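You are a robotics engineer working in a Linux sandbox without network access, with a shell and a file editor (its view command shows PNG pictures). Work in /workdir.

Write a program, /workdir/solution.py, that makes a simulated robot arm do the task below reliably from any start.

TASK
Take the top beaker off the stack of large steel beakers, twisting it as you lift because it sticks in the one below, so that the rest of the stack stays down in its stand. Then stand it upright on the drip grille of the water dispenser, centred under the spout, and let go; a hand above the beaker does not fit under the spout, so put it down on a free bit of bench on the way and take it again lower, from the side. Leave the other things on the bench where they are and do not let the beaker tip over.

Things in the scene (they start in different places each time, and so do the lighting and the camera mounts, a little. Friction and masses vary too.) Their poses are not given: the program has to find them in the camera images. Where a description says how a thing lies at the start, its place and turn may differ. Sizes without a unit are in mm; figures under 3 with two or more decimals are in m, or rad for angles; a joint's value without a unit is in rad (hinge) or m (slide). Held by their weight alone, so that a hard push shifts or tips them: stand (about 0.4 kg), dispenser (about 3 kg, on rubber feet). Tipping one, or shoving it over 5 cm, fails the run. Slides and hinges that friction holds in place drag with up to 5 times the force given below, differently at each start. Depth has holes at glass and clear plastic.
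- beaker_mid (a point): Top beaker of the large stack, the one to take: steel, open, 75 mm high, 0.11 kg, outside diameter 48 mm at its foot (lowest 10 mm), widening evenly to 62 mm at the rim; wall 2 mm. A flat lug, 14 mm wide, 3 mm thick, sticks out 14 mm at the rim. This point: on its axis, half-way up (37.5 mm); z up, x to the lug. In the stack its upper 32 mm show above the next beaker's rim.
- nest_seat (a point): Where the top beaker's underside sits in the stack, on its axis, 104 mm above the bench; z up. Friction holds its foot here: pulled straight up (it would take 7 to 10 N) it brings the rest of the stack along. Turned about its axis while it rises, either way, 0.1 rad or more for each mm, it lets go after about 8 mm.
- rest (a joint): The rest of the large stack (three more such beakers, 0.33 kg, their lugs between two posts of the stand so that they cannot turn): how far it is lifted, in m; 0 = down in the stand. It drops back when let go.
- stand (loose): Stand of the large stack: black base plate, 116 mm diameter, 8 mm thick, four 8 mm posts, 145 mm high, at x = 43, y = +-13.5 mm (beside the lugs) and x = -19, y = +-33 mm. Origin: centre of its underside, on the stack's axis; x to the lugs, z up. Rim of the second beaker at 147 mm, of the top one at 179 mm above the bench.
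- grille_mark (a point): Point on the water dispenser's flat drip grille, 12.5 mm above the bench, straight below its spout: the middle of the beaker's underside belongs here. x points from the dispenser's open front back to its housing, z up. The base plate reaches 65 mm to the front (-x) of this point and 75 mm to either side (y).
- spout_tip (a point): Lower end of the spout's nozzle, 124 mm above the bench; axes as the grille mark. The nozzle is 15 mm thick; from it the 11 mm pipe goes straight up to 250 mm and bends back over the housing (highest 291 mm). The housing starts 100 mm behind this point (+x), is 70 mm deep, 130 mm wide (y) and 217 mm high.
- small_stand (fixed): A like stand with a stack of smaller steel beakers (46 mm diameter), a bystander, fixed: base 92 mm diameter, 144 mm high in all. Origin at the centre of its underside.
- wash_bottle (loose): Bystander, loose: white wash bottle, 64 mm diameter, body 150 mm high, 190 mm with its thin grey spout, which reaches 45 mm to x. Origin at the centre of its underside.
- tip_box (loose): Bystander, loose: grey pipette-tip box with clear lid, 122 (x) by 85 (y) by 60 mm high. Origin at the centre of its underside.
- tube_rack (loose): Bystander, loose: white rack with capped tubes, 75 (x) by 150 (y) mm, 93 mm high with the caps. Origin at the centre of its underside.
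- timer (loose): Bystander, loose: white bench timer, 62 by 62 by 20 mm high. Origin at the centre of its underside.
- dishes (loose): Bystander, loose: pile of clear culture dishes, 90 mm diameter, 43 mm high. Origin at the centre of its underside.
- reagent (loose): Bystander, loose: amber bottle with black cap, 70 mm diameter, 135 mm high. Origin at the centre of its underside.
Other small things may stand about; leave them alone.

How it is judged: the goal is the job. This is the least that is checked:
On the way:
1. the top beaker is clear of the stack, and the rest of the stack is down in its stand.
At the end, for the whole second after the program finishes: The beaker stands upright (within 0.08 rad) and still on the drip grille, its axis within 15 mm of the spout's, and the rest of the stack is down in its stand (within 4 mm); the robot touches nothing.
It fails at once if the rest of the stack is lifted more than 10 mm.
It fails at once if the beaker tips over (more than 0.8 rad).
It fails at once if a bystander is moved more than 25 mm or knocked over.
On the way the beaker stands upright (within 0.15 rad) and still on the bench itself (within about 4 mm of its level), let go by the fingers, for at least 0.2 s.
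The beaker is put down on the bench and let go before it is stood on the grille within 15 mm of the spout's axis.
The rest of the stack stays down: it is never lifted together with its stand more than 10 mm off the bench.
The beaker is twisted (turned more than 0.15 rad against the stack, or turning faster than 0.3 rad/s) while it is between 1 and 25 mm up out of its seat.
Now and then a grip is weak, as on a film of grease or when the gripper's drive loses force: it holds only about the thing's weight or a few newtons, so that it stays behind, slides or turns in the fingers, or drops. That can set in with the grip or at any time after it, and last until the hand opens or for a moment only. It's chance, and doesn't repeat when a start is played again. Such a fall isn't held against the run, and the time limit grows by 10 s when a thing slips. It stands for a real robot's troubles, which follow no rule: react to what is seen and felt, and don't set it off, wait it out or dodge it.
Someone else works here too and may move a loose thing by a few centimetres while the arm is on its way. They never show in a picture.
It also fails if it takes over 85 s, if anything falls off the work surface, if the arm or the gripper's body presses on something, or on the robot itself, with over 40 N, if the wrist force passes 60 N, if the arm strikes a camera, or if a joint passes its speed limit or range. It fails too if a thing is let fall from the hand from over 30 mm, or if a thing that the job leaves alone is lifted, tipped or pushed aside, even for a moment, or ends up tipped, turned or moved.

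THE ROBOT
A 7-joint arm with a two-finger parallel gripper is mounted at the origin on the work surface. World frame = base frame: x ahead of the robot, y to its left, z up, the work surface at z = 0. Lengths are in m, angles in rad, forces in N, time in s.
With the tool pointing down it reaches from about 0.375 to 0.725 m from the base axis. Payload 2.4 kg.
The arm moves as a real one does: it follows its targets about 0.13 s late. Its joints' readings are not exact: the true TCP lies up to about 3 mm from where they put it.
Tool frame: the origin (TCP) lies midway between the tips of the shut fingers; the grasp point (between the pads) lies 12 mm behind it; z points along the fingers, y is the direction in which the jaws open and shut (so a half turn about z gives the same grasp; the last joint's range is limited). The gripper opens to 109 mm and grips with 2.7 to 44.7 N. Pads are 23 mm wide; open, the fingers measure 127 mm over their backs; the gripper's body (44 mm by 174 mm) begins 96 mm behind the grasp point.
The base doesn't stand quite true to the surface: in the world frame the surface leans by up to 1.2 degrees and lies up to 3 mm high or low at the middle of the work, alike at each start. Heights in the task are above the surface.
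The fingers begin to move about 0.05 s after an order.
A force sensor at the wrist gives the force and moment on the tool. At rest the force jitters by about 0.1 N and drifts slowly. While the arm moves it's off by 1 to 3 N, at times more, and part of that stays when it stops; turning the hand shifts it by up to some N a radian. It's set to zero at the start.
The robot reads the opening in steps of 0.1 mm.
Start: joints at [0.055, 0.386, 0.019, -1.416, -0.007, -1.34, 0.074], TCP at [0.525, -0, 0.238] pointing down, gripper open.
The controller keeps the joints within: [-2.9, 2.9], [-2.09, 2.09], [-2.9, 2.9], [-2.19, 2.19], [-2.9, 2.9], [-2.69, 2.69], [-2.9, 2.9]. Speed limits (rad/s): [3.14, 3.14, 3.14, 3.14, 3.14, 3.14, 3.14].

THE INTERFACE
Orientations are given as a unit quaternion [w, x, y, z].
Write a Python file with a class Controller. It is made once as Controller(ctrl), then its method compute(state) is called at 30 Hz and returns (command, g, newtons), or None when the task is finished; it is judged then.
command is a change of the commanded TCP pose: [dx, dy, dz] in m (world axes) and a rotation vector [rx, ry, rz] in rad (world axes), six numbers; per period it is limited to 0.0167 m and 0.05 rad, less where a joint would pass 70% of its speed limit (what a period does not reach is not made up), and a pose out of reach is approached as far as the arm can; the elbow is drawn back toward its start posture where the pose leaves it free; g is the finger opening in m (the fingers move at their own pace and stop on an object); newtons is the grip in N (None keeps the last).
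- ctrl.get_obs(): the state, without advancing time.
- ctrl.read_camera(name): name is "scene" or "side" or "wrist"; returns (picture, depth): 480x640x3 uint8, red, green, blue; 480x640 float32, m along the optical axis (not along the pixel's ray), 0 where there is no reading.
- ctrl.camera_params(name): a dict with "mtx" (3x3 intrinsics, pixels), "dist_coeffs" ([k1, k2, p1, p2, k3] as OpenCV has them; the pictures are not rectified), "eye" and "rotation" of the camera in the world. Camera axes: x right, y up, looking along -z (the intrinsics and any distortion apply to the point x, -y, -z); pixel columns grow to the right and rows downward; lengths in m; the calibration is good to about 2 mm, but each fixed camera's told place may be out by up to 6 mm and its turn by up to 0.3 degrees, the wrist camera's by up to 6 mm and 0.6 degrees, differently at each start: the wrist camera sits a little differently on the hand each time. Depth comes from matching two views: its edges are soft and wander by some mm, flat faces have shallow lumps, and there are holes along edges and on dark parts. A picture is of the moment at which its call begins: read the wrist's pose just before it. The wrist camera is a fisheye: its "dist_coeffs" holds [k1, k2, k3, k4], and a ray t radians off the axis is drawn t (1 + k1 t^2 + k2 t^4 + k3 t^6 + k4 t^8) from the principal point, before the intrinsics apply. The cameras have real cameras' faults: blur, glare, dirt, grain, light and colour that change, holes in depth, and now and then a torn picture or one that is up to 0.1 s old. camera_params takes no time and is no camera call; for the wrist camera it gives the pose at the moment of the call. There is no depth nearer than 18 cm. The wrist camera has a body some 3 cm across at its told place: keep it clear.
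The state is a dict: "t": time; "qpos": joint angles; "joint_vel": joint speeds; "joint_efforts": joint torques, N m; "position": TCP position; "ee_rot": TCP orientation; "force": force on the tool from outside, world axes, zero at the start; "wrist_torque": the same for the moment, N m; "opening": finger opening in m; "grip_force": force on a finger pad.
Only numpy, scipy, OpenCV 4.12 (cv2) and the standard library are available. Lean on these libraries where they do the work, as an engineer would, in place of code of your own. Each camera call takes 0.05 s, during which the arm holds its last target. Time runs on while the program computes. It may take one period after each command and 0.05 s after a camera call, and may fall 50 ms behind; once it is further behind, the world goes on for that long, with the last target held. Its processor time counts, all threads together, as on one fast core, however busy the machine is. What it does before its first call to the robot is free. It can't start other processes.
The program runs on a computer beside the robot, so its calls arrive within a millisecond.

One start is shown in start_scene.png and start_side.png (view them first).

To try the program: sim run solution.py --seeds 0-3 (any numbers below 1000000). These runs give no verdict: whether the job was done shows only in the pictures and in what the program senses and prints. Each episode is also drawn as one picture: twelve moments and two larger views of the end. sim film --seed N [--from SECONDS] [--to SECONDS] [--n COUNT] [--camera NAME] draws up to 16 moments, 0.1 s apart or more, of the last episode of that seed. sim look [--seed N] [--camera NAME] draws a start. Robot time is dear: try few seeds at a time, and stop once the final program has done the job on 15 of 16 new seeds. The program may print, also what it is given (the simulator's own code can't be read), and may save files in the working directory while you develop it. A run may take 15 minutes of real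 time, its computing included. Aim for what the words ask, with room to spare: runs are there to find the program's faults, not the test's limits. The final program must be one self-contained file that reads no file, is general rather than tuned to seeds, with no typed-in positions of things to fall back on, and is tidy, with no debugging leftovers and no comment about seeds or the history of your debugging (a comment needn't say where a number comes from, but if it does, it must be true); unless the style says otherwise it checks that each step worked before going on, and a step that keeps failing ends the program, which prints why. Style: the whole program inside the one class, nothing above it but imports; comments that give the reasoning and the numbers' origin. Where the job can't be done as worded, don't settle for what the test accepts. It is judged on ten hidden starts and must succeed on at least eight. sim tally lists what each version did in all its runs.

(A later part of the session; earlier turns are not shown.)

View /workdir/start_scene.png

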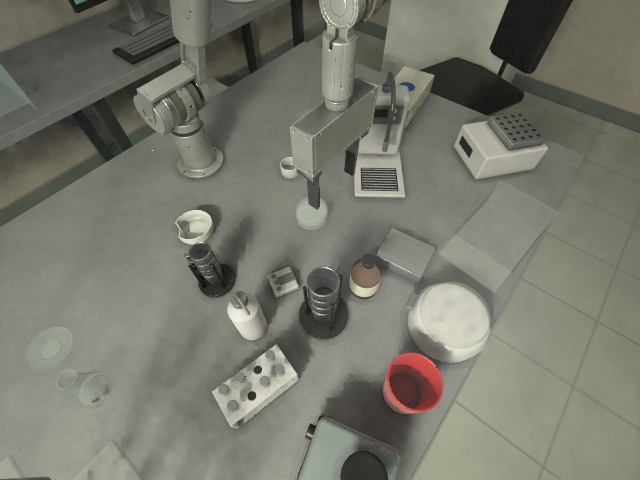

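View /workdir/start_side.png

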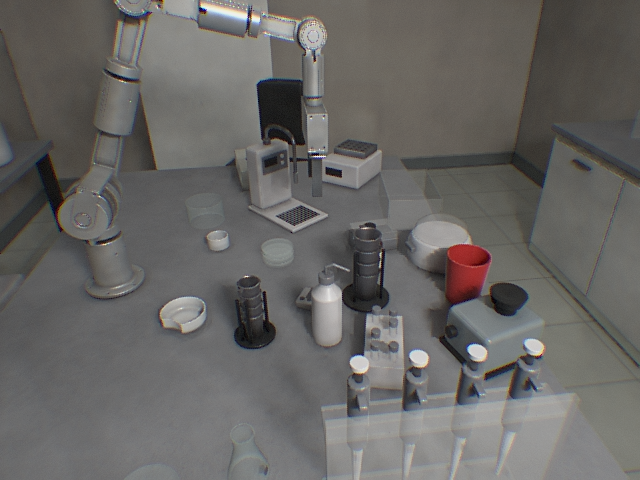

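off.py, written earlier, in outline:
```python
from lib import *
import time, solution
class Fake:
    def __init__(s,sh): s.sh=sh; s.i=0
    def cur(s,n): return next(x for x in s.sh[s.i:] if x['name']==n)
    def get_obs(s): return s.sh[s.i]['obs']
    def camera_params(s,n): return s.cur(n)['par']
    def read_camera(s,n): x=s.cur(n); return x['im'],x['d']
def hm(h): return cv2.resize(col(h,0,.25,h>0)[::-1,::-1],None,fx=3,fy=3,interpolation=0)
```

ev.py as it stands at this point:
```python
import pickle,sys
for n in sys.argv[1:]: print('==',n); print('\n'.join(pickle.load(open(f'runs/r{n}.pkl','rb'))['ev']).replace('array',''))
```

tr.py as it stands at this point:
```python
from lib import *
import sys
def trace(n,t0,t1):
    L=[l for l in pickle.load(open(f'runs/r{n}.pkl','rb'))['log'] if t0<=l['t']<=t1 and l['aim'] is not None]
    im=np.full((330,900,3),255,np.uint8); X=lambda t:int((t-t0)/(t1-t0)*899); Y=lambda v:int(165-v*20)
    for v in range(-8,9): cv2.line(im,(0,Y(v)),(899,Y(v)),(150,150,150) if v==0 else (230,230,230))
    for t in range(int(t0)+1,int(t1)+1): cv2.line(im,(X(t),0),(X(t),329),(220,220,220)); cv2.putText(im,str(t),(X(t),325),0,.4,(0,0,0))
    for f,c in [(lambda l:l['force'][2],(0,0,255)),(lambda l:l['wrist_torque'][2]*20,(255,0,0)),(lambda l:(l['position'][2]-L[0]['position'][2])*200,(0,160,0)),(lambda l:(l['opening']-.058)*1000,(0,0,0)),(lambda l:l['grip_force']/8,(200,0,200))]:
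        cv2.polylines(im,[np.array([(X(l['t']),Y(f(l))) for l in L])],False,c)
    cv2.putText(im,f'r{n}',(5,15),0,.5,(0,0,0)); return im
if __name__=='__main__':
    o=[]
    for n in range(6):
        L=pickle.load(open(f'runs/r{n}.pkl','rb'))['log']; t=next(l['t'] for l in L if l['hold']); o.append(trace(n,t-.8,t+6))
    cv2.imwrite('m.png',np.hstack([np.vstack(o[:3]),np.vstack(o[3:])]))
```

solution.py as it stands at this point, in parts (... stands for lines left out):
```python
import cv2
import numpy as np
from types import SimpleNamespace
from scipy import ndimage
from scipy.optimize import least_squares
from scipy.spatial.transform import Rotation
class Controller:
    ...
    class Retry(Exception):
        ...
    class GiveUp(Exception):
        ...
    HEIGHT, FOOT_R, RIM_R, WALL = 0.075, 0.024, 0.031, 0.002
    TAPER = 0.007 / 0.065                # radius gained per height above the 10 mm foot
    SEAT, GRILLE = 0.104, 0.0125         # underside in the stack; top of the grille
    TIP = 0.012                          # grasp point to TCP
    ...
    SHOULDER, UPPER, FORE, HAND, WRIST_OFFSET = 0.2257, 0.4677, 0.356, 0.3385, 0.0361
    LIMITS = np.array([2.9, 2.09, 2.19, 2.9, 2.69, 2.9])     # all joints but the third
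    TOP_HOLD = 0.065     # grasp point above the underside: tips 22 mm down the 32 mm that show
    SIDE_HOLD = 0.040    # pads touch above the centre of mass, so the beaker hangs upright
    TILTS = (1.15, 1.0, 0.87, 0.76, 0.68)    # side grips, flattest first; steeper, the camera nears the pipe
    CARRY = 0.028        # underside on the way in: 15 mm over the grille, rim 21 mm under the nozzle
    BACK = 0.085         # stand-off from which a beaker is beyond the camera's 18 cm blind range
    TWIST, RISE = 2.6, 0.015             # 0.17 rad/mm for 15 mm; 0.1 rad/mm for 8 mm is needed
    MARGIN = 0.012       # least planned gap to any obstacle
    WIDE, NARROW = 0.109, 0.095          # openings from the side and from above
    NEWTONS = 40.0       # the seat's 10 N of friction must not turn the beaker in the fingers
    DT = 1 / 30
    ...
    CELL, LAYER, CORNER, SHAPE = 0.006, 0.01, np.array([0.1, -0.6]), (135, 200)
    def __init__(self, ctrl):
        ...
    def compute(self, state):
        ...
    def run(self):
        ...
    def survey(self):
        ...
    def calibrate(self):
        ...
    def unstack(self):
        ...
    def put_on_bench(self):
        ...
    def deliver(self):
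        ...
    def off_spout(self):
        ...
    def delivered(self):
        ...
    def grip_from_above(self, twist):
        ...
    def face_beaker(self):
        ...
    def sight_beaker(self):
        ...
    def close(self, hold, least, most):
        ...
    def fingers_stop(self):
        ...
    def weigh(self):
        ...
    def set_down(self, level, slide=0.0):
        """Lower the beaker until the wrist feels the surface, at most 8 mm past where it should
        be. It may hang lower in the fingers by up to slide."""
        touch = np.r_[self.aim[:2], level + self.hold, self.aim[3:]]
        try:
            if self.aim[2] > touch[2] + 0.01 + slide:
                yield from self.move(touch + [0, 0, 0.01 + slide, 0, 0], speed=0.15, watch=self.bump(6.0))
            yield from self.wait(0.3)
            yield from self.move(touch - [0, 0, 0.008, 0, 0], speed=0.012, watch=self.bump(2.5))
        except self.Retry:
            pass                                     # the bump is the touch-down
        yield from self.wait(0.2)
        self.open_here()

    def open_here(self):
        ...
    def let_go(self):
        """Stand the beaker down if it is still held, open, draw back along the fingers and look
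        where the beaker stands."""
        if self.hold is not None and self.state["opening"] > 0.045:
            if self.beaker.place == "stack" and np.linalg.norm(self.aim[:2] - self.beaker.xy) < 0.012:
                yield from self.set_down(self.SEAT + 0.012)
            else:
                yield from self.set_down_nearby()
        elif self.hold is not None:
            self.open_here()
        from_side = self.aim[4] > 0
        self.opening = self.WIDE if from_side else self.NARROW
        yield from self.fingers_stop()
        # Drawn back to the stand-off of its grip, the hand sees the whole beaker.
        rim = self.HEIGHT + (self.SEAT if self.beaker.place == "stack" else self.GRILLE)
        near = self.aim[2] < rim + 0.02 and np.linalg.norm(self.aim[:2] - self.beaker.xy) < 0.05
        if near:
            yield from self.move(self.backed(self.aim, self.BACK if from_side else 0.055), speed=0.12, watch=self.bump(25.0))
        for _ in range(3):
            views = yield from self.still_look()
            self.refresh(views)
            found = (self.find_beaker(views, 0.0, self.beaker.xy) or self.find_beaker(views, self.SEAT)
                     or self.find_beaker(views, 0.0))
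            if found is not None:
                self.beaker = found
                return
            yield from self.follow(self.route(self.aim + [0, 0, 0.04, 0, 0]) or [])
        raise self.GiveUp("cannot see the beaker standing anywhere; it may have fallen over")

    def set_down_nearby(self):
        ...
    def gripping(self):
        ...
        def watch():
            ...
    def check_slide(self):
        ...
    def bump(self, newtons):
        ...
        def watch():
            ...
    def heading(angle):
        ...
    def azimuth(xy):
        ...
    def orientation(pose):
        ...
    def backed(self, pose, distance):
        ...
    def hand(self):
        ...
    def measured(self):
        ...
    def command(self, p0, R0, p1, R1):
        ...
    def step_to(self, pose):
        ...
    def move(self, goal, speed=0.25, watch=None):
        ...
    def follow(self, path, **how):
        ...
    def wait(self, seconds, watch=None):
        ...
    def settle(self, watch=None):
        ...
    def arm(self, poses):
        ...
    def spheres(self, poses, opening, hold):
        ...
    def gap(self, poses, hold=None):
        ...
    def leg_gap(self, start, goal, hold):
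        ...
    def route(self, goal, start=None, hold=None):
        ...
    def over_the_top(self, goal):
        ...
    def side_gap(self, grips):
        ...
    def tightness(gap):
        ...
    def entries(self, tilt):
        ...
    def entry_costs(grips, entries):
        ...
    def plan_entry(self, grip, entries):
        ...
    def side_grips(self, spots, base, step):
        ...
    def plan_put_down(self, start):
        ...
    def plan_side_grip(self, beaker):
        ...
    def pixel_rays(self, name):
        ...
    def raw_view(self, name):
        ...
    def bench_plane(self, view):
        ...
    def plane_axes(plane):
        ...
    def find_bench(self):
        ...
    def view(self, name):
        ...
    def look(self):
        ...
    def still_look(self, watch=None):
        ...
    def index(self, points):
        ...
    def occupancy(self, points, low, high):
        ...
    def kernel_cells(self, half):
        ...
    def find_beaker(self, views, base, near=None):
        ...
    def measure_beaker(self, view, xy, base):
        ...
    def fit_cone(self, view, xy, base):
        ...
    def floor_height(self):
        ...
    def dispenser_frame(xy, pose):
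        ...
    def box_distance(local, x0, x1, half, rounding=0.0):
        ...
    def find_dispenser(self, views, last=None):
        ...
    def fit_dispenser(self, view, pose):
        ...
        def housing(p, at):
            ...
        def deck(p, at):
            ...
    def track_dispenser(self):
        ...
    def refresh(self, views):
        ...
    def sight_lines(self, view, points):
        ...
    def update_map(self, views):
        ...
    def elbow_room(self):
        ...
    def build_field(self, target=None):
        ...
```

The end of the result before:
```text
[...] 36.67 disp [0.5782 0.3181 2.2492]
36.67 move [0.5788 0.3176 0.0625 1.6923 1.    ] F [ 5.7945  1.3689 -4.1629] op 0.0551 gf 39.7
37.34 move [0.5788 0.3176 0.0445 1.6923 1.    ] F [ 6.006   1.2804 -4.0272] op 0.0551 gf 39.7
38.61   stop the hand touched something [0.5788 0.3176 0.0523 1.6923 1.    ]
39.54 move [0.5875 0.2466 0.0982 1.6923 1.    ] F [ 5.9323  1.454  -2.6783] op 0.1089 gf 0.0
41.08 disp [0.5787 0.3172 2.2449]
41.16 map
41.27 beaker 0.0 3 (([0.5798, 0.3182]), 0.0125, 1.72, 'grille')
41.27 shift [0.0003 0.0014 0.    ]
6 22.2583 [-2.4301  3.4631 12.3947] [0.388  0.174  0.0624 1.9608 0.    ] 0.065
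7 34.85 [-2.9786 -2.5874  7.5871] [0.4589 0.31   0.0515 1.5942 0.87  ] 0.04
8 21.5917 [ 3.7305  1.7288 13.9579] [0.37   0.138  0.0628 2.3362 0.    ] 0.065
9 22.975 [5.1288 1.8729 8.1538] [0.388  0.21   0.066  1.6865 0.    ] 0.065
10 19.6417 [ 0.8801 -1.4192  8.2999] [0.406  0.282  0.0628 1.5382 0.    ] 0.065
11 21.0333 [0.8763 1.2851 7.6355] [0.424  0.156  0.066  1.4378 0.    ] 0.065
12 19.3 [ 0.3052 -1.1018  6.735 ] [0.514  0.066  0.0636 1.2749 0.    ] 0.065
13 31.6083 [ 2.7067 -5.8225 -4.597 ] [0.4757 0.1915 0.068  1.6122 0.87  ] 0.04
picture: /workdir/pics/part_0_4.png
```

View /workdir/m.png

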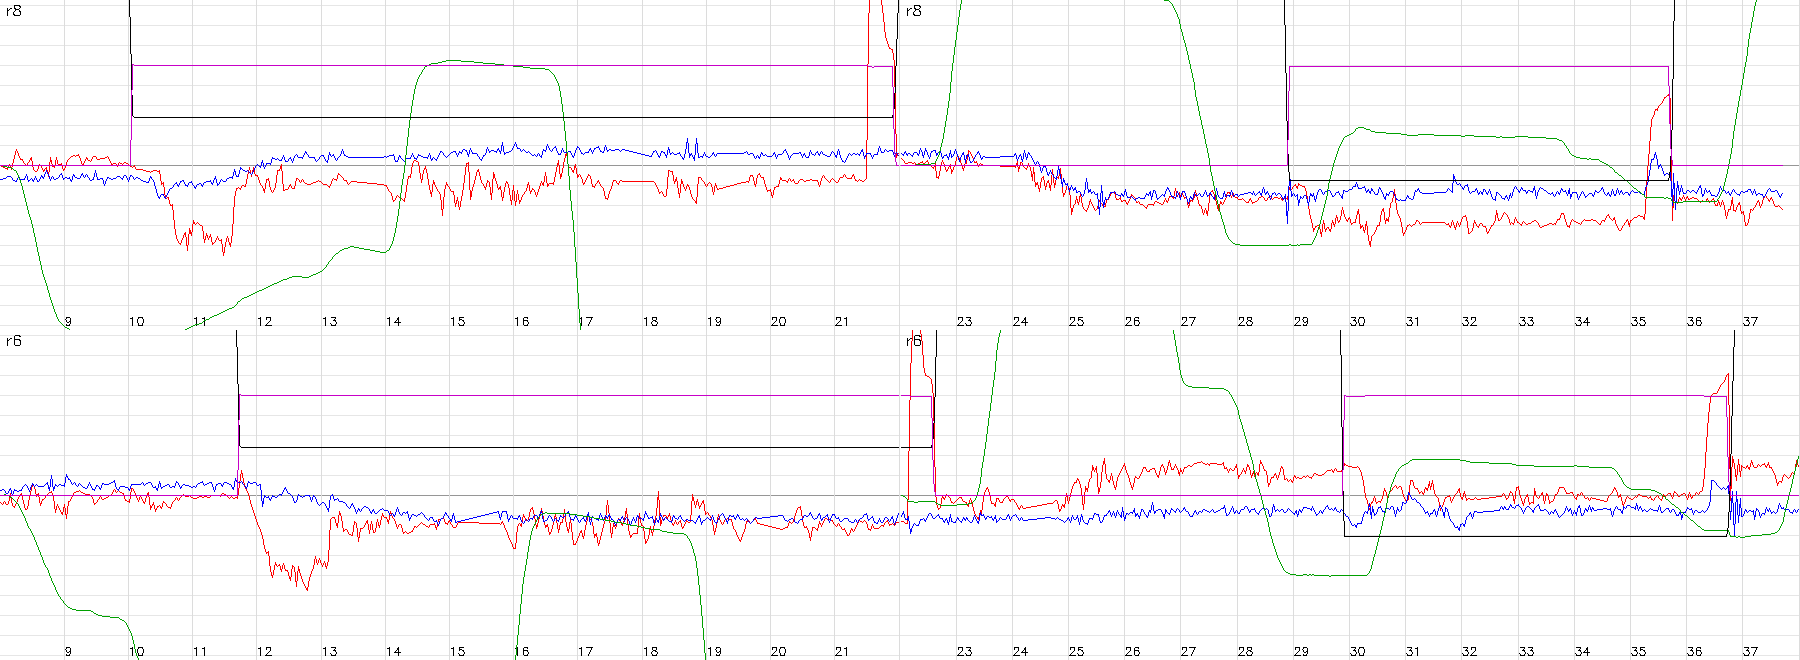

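```bash
cd /workdir; python3 - <<'E'
s=open('solution.py').read()
i=s.index("        try:\n            if self.aim[2] > touch[2]"); j=s.index("        self.open_here()\n\n    def open_here")
s=s[:i]+'''        hanging = yield from self.weigh()
        # The slow stage comes twice because a jolt of the sensor can look like a touch.
        for above, speed, newtons in ((0.01 + slide, 0.12, 6.0), (-0.008, 0.01, 2.5), (-0.008, 0.01, 2.5)):
            try:
                if self.aim[2] > touch[2] + above:
                    yield from self.move(touch + [0, 0, above, 0, 0], speed=speed, watch=self.bump(newtons))
                    yield from self.wait(0.2)
            except self.Retry:
                if (yield from self.weigh()) > hanging + 1.0:
                    break
'''+s[j:]
open('solution.py','w').write(s)
E
cat > fault.py <<'E'


_B2 = Controller
class Controller(_B2):
    def compute(s, st):
        if not hasattr(s,'used'): s.used=set(); s.act=None; s.t0=None
        st=dict(st)
        if s.hold is None:
            s.t0=None
            if s.act and s.opening>0.05: s.act=None
        elif s.t0 is None: s.t0=st['t']
        if s.hold is not None and s.act is None:
            side=s.aim[4]>0; dt=st['t']-s.t0
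            far=np.linalg.norm(s.aim[:2]-s.beaker.xy)
            for k,c in dict(A=not side, B=not side and far>0.12, C=side and np.linalg.norm(s.aim[:2]-s.dispenser[:2])<0.085, D=side, E=not side and s.aim[2]<0.08, G=not side and dt>1.0).items():
                if k in FAULTS and k not in s.used and c and (k!='C' or 'D' not in FAULTS or 'D' in s.used): s.used.add(k); s.act=k; s.ta=st['t']; print('inject',k,round(st['t'],1)); break
        if s.act in ('A','G') and s.hold is not None: st['grip_force']=40.; st['opening']=s.width
        r=_B2.compute(s,st)
        if r is None or s.opening>0.05: return r
        if s.act in ('A','B'): return r[0],r[1],2.7
        if s.act=='G' and st['t']-s.ta<1.2: return r[0],0.064,r[2]
        if s.act in ('C','D'): return r[0],s.width+0.003,r[2]
        if s.act=='E' and st['t']-s.ta<0.3: return r[0],0.066,r[2]
        return r
    def set_down(s, level, slide=0.0):
        if 'F' in FAULTS and 'F' not in s.used and level==s.GRILLE:
            s.used.add('F'); print('inject F'); yield from s.move(s.aim+[0.015,-0.012,0,0,0])
        yield from _B2.set_down(s, level, slide)
E
for p in "AC 14" "BD 15" "EF 16" "G 17"; do set -- $p; (cat solution.py wrap.py fault.py; echo "FAULTS='$1'") > dev_$1.py; sim run dev_$1.py --seeds $2; done; python3 -c "
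from off import *
d=pickle.load(open('runs/r8.pkl','rb')); cv2.imwrite('m.png',np.hstack([hm(d['maps'][i][1]) for i in (4,5,6)]))"
```

View /workdir/m.png

```text
seed 14: ran (54.58 s, 2.19 s of it while the program computed)
  peaks (forces smoothed over 0.04 s; joint_speed as a share of its limit): {'wrist_N': 4.84, 'joint_speed': 0.58}
  printed:
    inject A 11.8
    inject C 32.1
    32.3 s: the grip has gone weak
    Done: the beaker stands on the grille, 1.1 mm from the spout's axis
    saved 14
seed 14 drawn, picture: /workdir/pics/film_19_14.png
1 run
seed 15: ran (61.71 s, 2.42 s of it while the program computed)
  peaks (forces smoothed over 0.04 s; joint_speed as a share of its limit): {'wrist_N': 8.6, 'joint_speed': 0.5}
  printed:
    inject B 17.1
    17.3 s: the grip has gone weak
    inject D 42.8
    43.0 s: the grip has gone weak
    Done: the beaker stands on the grille, 0.3 mm from the spout's axis
    saved 15
seed 15 drawn, picture: /workdir/pics/film_20_15.png
1 run
seed 16: ran (58.48 s, 2.7 s of it while the program computed)
  peaks (forces smoothed over 0.04 s; joint_speed as a share of its limit): {'wrist_N': 5.44, 'joint_speed': 0.53}; upsets: ['dispenser was moved 20 mm at 17.7 s']
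  printed:
    inject E 19.3
    inject F
    37.2 s: the beaker does not stand under the spout
    42.4 s: the beaker slipped in the fingers
    Done: the beaker stands on the grille, 0.7 mm from the spout's axis
    saved 16
seed 16 drawn, picture: /workdir/pics/film_21_16.png
1 run
seed 17: ran (52.27 s, 2.77 s of it while the program computed)
  peaks (forces smoothed over 0.04 s; joint_speed as a share of its limit): {'wrist_N': 5.36, 'joint_speed': 0.54}
  printed:
    inject G 12.3
    13.7 s: the beaker has slid down in the fingers
    Done: the beaker stands on the grille, 1.1 mm from the spout's axis
    saved 17
seed 17 drawn, picture: /workdir/pics/film_22_17.png
1 run
```

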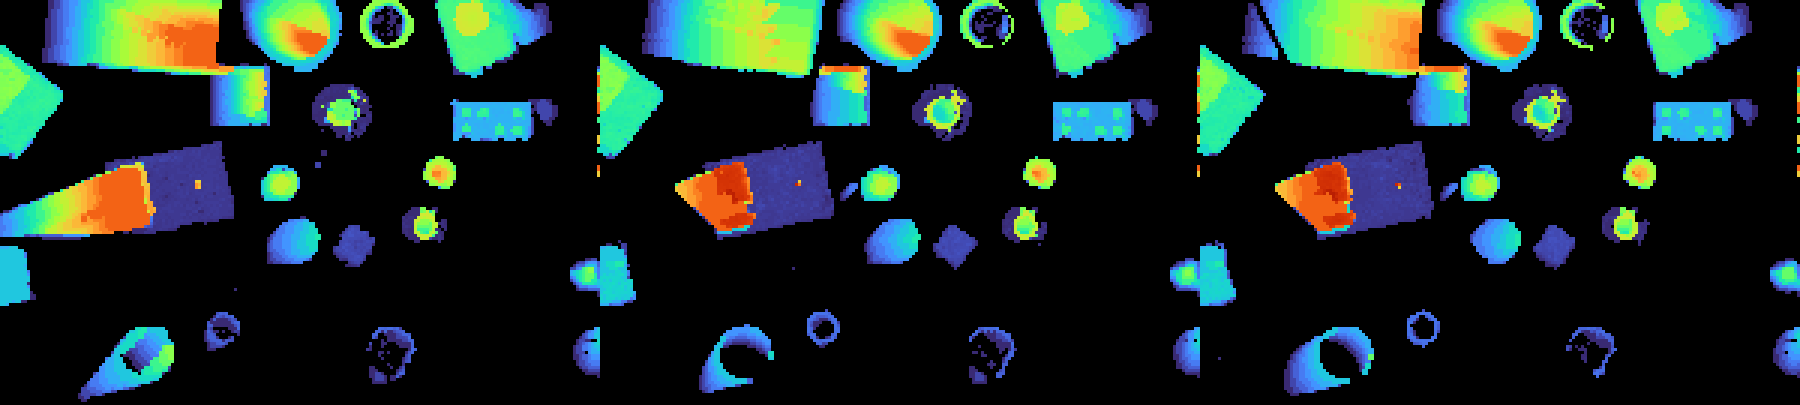

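```bash
cd /workdir; python3 ev.py 16 | awk '$1>18' | cut -c1-125; python3 ev.py 15 | awk '$1>16 && $1<50' | cut -c1-125; python3 -c "
from tr import *
cv2.imwrite('m.png',np.vstack([trace(16,40,46),trace(14,31,37),trace(15,16,23)]))"; sim film --seed 16 --from 39 --to 44 --n 6 --camera wrist
```

View /workdir/m.png

```text
== 16
18.62 disp [0.6373 0.2441 1.9528]
18.70 map
18.97 move [0.442 0.156 0.075 1.382 0.   ] F [ 2.1613  2.2086 -0.9782] op 0.0604 gf 39.7
19.67 move [0.442 0.156 0.057 1.382 0.   ] F [2.4443 2.1544 0.1427] op 0.0654 gf 0.0
19.93   stop the hand touched something [0.442 0.156 0.075 1.382 0.   ]
20.70 move [0.442 0.156 0.13  1.382 0.   ] F [2.6094 1.8933 0.1517] op 0.0950 gf 0.0
21.92 disp [0.6371 0.2442 1.9536]
22.02 map
22.12 beaker 0.0 3 (([0.4423, 0.1576]), 0.0, -1.72, 'bench')
22.23 move [0.442 0.156 0.13  1.382 0.   ] F [2.4604 2.1808 0.0561] op 0.0950 gf 0.0
22.23 move [0.4397 0.0861 0.13   1.5336 1.    ] F [2.4604 2.1808 0.0561] op 0.0950 gf 0.0
23.79 move [0.4397 0.0861 0.115  1.5336 1.    ] F [1.6389 2.9131 0.4379] op 0.1089 gf 0.0
24.16 move [0.4397 0.0861 0.0859 1.5336 1.    ] F [2.4247 3.4659 1.1482] op 0.1089 gf 0.0
25.27 beaker 0.0 1 (([0.4414, 0.1562]), 0.0, -1.72, 'bench')
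25.27 move [0.4414 0.1562 0.04   1.5336 1.    ] F [2.5919 3.5824 0.9748] op 0.1089 gf 0.0
27.71 move [0.4414 0.1562 0.068  1.5336 1.    ] F [2.38   3.5225 1.1268] op 0.0559 gf 39.7
28.48 move [0.4414 0.1562 0.068  1.5336 1.    ] F [1.8541 3.6458 0.0933] op 0.0559 gf 39.7
28.48 move [0.5732 0.2324 0.068  1.5336 1.    ] F [1.8541 3.6458 0.0933] op 0.0559 gf 39.7
29.81 move [0.5732 0.2324 0.068  1.5336 1.    ] F [ 2.5378  4.0981 -0.4997] op 0.0559 gf 39.7
30.26 disp [0.637  0.2413 1.9449]
30.38 map
30.48 move [0.637  0.2413 0.068  1.5336 1.    ] F [ 2.1029  3.0326 -0.2692] op 0.0559 gf 39.7
32.40 disp [0.6368 0.2414 1.9441]
32.40 move [0.652  0.2293 0.068  1.5336 1.    ] F [ 2.3023  3.2186 -0.2499] op 0.0559 gf 39.7
32.97 move [0.652  0.2293 0.0625 1.5336 1.    ] F [ 2.1167  3.2715 -0.6009] op 0.0559 gf 39.7
33.53 move [0.652  0.2293 0.0445 1.5336 1.    ] F [ 2.1812  3.3483 -0.6006] op 0.0559 gf 39.7
35.00   stop the hand touched something [0.652  0.2293 0.052  1.5336 1.    ]
35.90 move [0.6493 0.1579 0.0979 1.5336 1.    ] F [2.1062 3.3518 0.8285] op 0.1089 gf 0.0
37.43 disp [0.6373 0.2413 1.9443]
37.52 map
37.62 beaker 0.0 3 (([0.6527, 0.2288]), 0.0125, -1.72, 'grille')
38.39 disp [0.6373 0.2414 1.9453]
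38.47 map
38.58 beaker 0.0 3 (([0.6528, 0.2288]), 0.0125, -1.73, 'grille')
38.67 move [0.6493 0.1579 0.0984 1.5336 1.    ] F [2.3872 3.1144 0.3854] op 0.1089 gf 0.0
38.67 move [0.6396 0.1585 0.0984 1.3853 1.    ] F [2.3872 3.1144 0.3854] op 0.1089 gf 0.0
39.11 move [0.6396 0.1585 0.0984 1.3853 1.    ] F [1.8327 3.1159 1.1431] op 0.1089 gf 0.0
39.11 move [0.6396 0.1585 0.0984 1.3853 1.    ] F [1.8327 3.1159 1.1431] op 0.1089 gf 0.0
39.79 beaker 0.0 1 (([0.6523, 0.229 ]), 0.0125, -1.73, 'grille')
39.79 move [0.6523 0.229  0.0525 1.3853 1.    ] F [2.4971 3.186  0.704 ] op 0.1089 gf 0.0
42.23 move [0.6523 0.229  0.068  1.3853 1.    ] F [2.5535 2.8126 0.8795] op 0.0557 gf 39.6
42.42   stop the beaker slipped in the fingers [0.6523 0.229  0.0525 1.3853 1.    ]
42.59 move [0.6523 0.229  0.0445 1.3853 1.    ] F [ 2.8952  2.9851 -0.1837] op 0.0539 gf 39.9
43.92 move [0.6523 0.229  0.0445 1.3853 1.    ] F [2.5134 2.6997 1.6796] op 0.0539 gf 39.8
44.89 move [0.6391 0.1587 0.0904 1.3853 1.    ] F [2.6461 3.0587 0.7787] op 0.1089 gf 0.0
46.38 disp [0.6371 0.2413 1.9433]
46.49 map
46.58 beaker 0.0 3 (([0.6522, 0.231 ]), 0.0125, -1.79, 'grille')
46.67 move [0.6391 0.1587 0.0984 1.3853 1.    ] F [2.3317 3.141  0.7181] op 0.1089 gf 0.0
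47.01 move [0.6389 0.1608 0.0984 1.3833 1.    ] F [2.5096 3.623  1.0746] op 0.1089 gf 0.0
47.34 move [0.6389 0.1608 0.0984 1.3833 1.    ] F [2.9171 2.9663 0.8762] op 0.1089 gf 0.0
47.34 move [0.6389 0.1608 0.0984 1.3833 1.    ] F [2.9171 2.9663 0.8762] op 0.1089 gf 0.0
48.02 beaker 0.0 1 (([0.6523, 0.2311]), 0.0125, -1.8, 'grille')
48.02 move [0.6523 0.2311 0.0525 1.3833 1.    ] F [2.513  2.8527 0.9034] op 0.1089 gf 0.0
50.46 move [0.6523 0.2311 0.068  1.3833 1.    ] F [2.2071 2.6377 0.7973] op 0.0557 gf 39.6
51.02 move [0.6371 0.2413 0.068  1.3833 1.    ] F [ 2.5144  3.2273 -0.1131] op 0.0557 gf 39.6
52.34 disp [0.6364 0.2416 1.94  ]
52.51 move [0.6371 0.2413 0.0625 1.3833 1.    ] F [ 2.5963  3.206  -0.3223] op 0.0557 gf 39.6
53.08 move [0.6371 0.2413 0.0445 1.3833 1.    ] F [ 2.5788  3.0965 -0.1207] op 0.0557 gf 39.6
54.51   stop the hand touched something [0.6371 0.2413 0.0523 1.3833 1.    ]
55.41 move [0.6237 0.1711 0.0983 1.3833 1.    ] F [2.3067 3.2944 0.778 ] op 0.1089 gf 0.0
56.89 disp [0.6369 0.2411 1.9406]
57.01 map
57.12 beaker 0.0 3 (([0.6369, 0.2418]), 0.0125, -1.8, 'grille')
57.12 shift [ 0.002 -0.     0.   ]
16.09 move [ 0.3813 -0.3271  0.257   1.9692  0.    ] F [-2.7608 -0.9565 -0.0087] op 0.0603 gf 39.8
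16.49 move [0.352  0.246  0.257  1.7371 0.    ] F [-2.678  -1.1781 -0.6151] op 0.0603 gf 39.8
17.29   stop the grip has gone weak [ 0.3764 -0.2316  0.257   1.9305  0.    ]
17.46 move [ 0.3764 -0.2316  0.087   1.9305  0.    ] F [-4.0808 -3.4798 -0.9984] op 0.0611 gf 2.8
19.39 move [ 0.3764 -0.2316  0.057   1.9305  0.    ] F [-2.5768 -1.0187 -0.6858] op 0.0611 gf 2.8
22.02   stop the hand touched something [ 0.3764 -0.2316  0.0648  1.9305  0.    ]
22.79 move [ 0.3764 -0.2316  0.1198  1.9305  0.    ] F [-2.6971 -1.166   0.6508] op 0.0950 gf 0.0
24.01 disp [0.555  0.2398 1.7307]
24.11 map
24.22 beaker 0.0 3 (([ 0.3749, -0.2298]), 0.0, 1.9, 'bench')
24.31 move [ 0.3749 -0.2298  0.107   1.9046  0.    ] F [-2.2711 -1.3317 -0.0251] op 0.0950 gf 0.0
25.36 beaker 0.0 1 (([ 0.375 , -0.2298]), 0.0, 1.92, 'bench')
25.36 move [ 0.375  -0.2298  0.065   1.9046  0.    ] F [-2.1948 -1.2281  0.2653] op 0.0950 gf 0.0
27.59 floor -0.0568758367095524
27.73 move [ 0.375  -0.2298  0.093   1.9046  0.    ] F [-2.3508 -1.2516  0.2458] op 0.0603 gf 39.7
28.17 move [ 0.375  -0.2298  0.215   1.9046  0.    ] F [-2.6266 -1.2432 -0.6433] op 0.0603 gf 39.7
28.97 move [0.352  0.246  0.215  1.7307 0.    ] F [-2.5765 -1.4947 -0.9853] op 0.0603 gf 39.7
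31.20 move [0.352  0.246  0.095  1.7307 0.    ] F [-2.0535 -0.8603 -0.4845] op 0.0603 gf 39.7
32.45 disp [0.5564 0.2438 1.7452]
32.56 map
32.82 move [0.352  0.246  0.075  1.7307 0.    ] F [-2.3611 -0.7856 -0.7989] op 0.0603 gf 39.7
33.52 move [0.352  0.246  0.057  1.7307 0.    ] F [-2.3942 -0.7577 -0.242 ] op 0.0603 gf 39.7
35.08   stop the hand touched something [0.352  0.246  0.0635 1.7307 0.    ]
35.85 move [0.352  0.246  0.1185 1.7307 0.    ] F [-2.2137 -0.8727  0.5944] op 0.0950 gf 0.0
37.07 disp [0.5562 0.2439 1.744 ]
37.16 map
37.24 beaker 0.0 3 (([0.3515, 0.2453]), 0.0, 1.73, 'bench')
37.33 move [0.352  0.246  0.1185 1.7307 0.    ] F [-2.6451 -0.9446  0.5121] op 0.0950 gf 0.0
37.33 move [0.3639 0.1748 0.1185 1.744  1.    ] F [-2.6451 -0.9446  0.5121] op 0.0950 gf 0.0
38.90 move [0.3639 0.1748 0.115  1.744  1.    ] F [-2.1928 -1.6019  0.6961] op 0.1089 gf 0.0
39.23 move [0.3639 0.1748 0.0859 1.744  1.    ] F [-2.1006 -1.2498  1.2624] op 0.1089 gf 0.0
40.35 beaker 0.0 1 (([0.3498, 0.2433]), 0.0, 1.75, 'bench')
40.35 move [0.3498 0.2433 0.04   1.744  1.    ] F [-2.2906 -1.6241  1.2488] op 0.1089 gf 0.0
42.78 move [0.3498 0.2433 0.068  1.744  1.    ] F [-2.1681 -1.1923  1.6761] op 0.0556 gf 39.6
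42.98   stop the grip has gone weak [0.3498 0.2433 0.04   1.744  1.    ]
43.15 move [0.3498 0.2433 0.032  1.744  1.    ] F [-2.2006 -1.4235  1.1941] op 0.0586 gf 0.0
45.22 move [0.3621 0.1728 0.0779 1.744  1.    ] F [-2.2911 -1.2619  0.7404] op 0.1089 gf 0.0
46.70 disp [0.5543 0.2415 1.741 ]
46.82 map
46.92 beaker 0.0 3 (([0.3479, 0.2432]), 0.0, 1.75, 'bench')
47.02 move [0.3621 0.1728 0.0859 1.744  1.    ] F [-2.4499 -0.9422  0.5386] op 0.1089 gf 0.0
47.36 move [0.3697 0.1751 0.0859 1.881  1.    ] F [-2.5192 -1.3529  0.8912] op 0.1089 gf 0.0
47.79 move [0.3697 0.1751 0.0859 1.881  1.    ] F [-2.2559 -1.6376  1.4974] op 0.1089 gf 0.0
47.79 move [0.3697 0.1751 0.0859 1.881  1.    ] F [-2.2559 -1.6376  1.4974] op 0.1089 gf 0.0
48.48 beaker 0.0 1 (([0.3484, 0.243 ]), 0.0, 1.73, 'bench')
48.48 move [0.3484 0.243  0.04   1.881  1.    ] F [-2.2584 -1.587   0.727 ] op 0.1089 gf 0.0
picture: /workdir/pics/part_1_16.png
```

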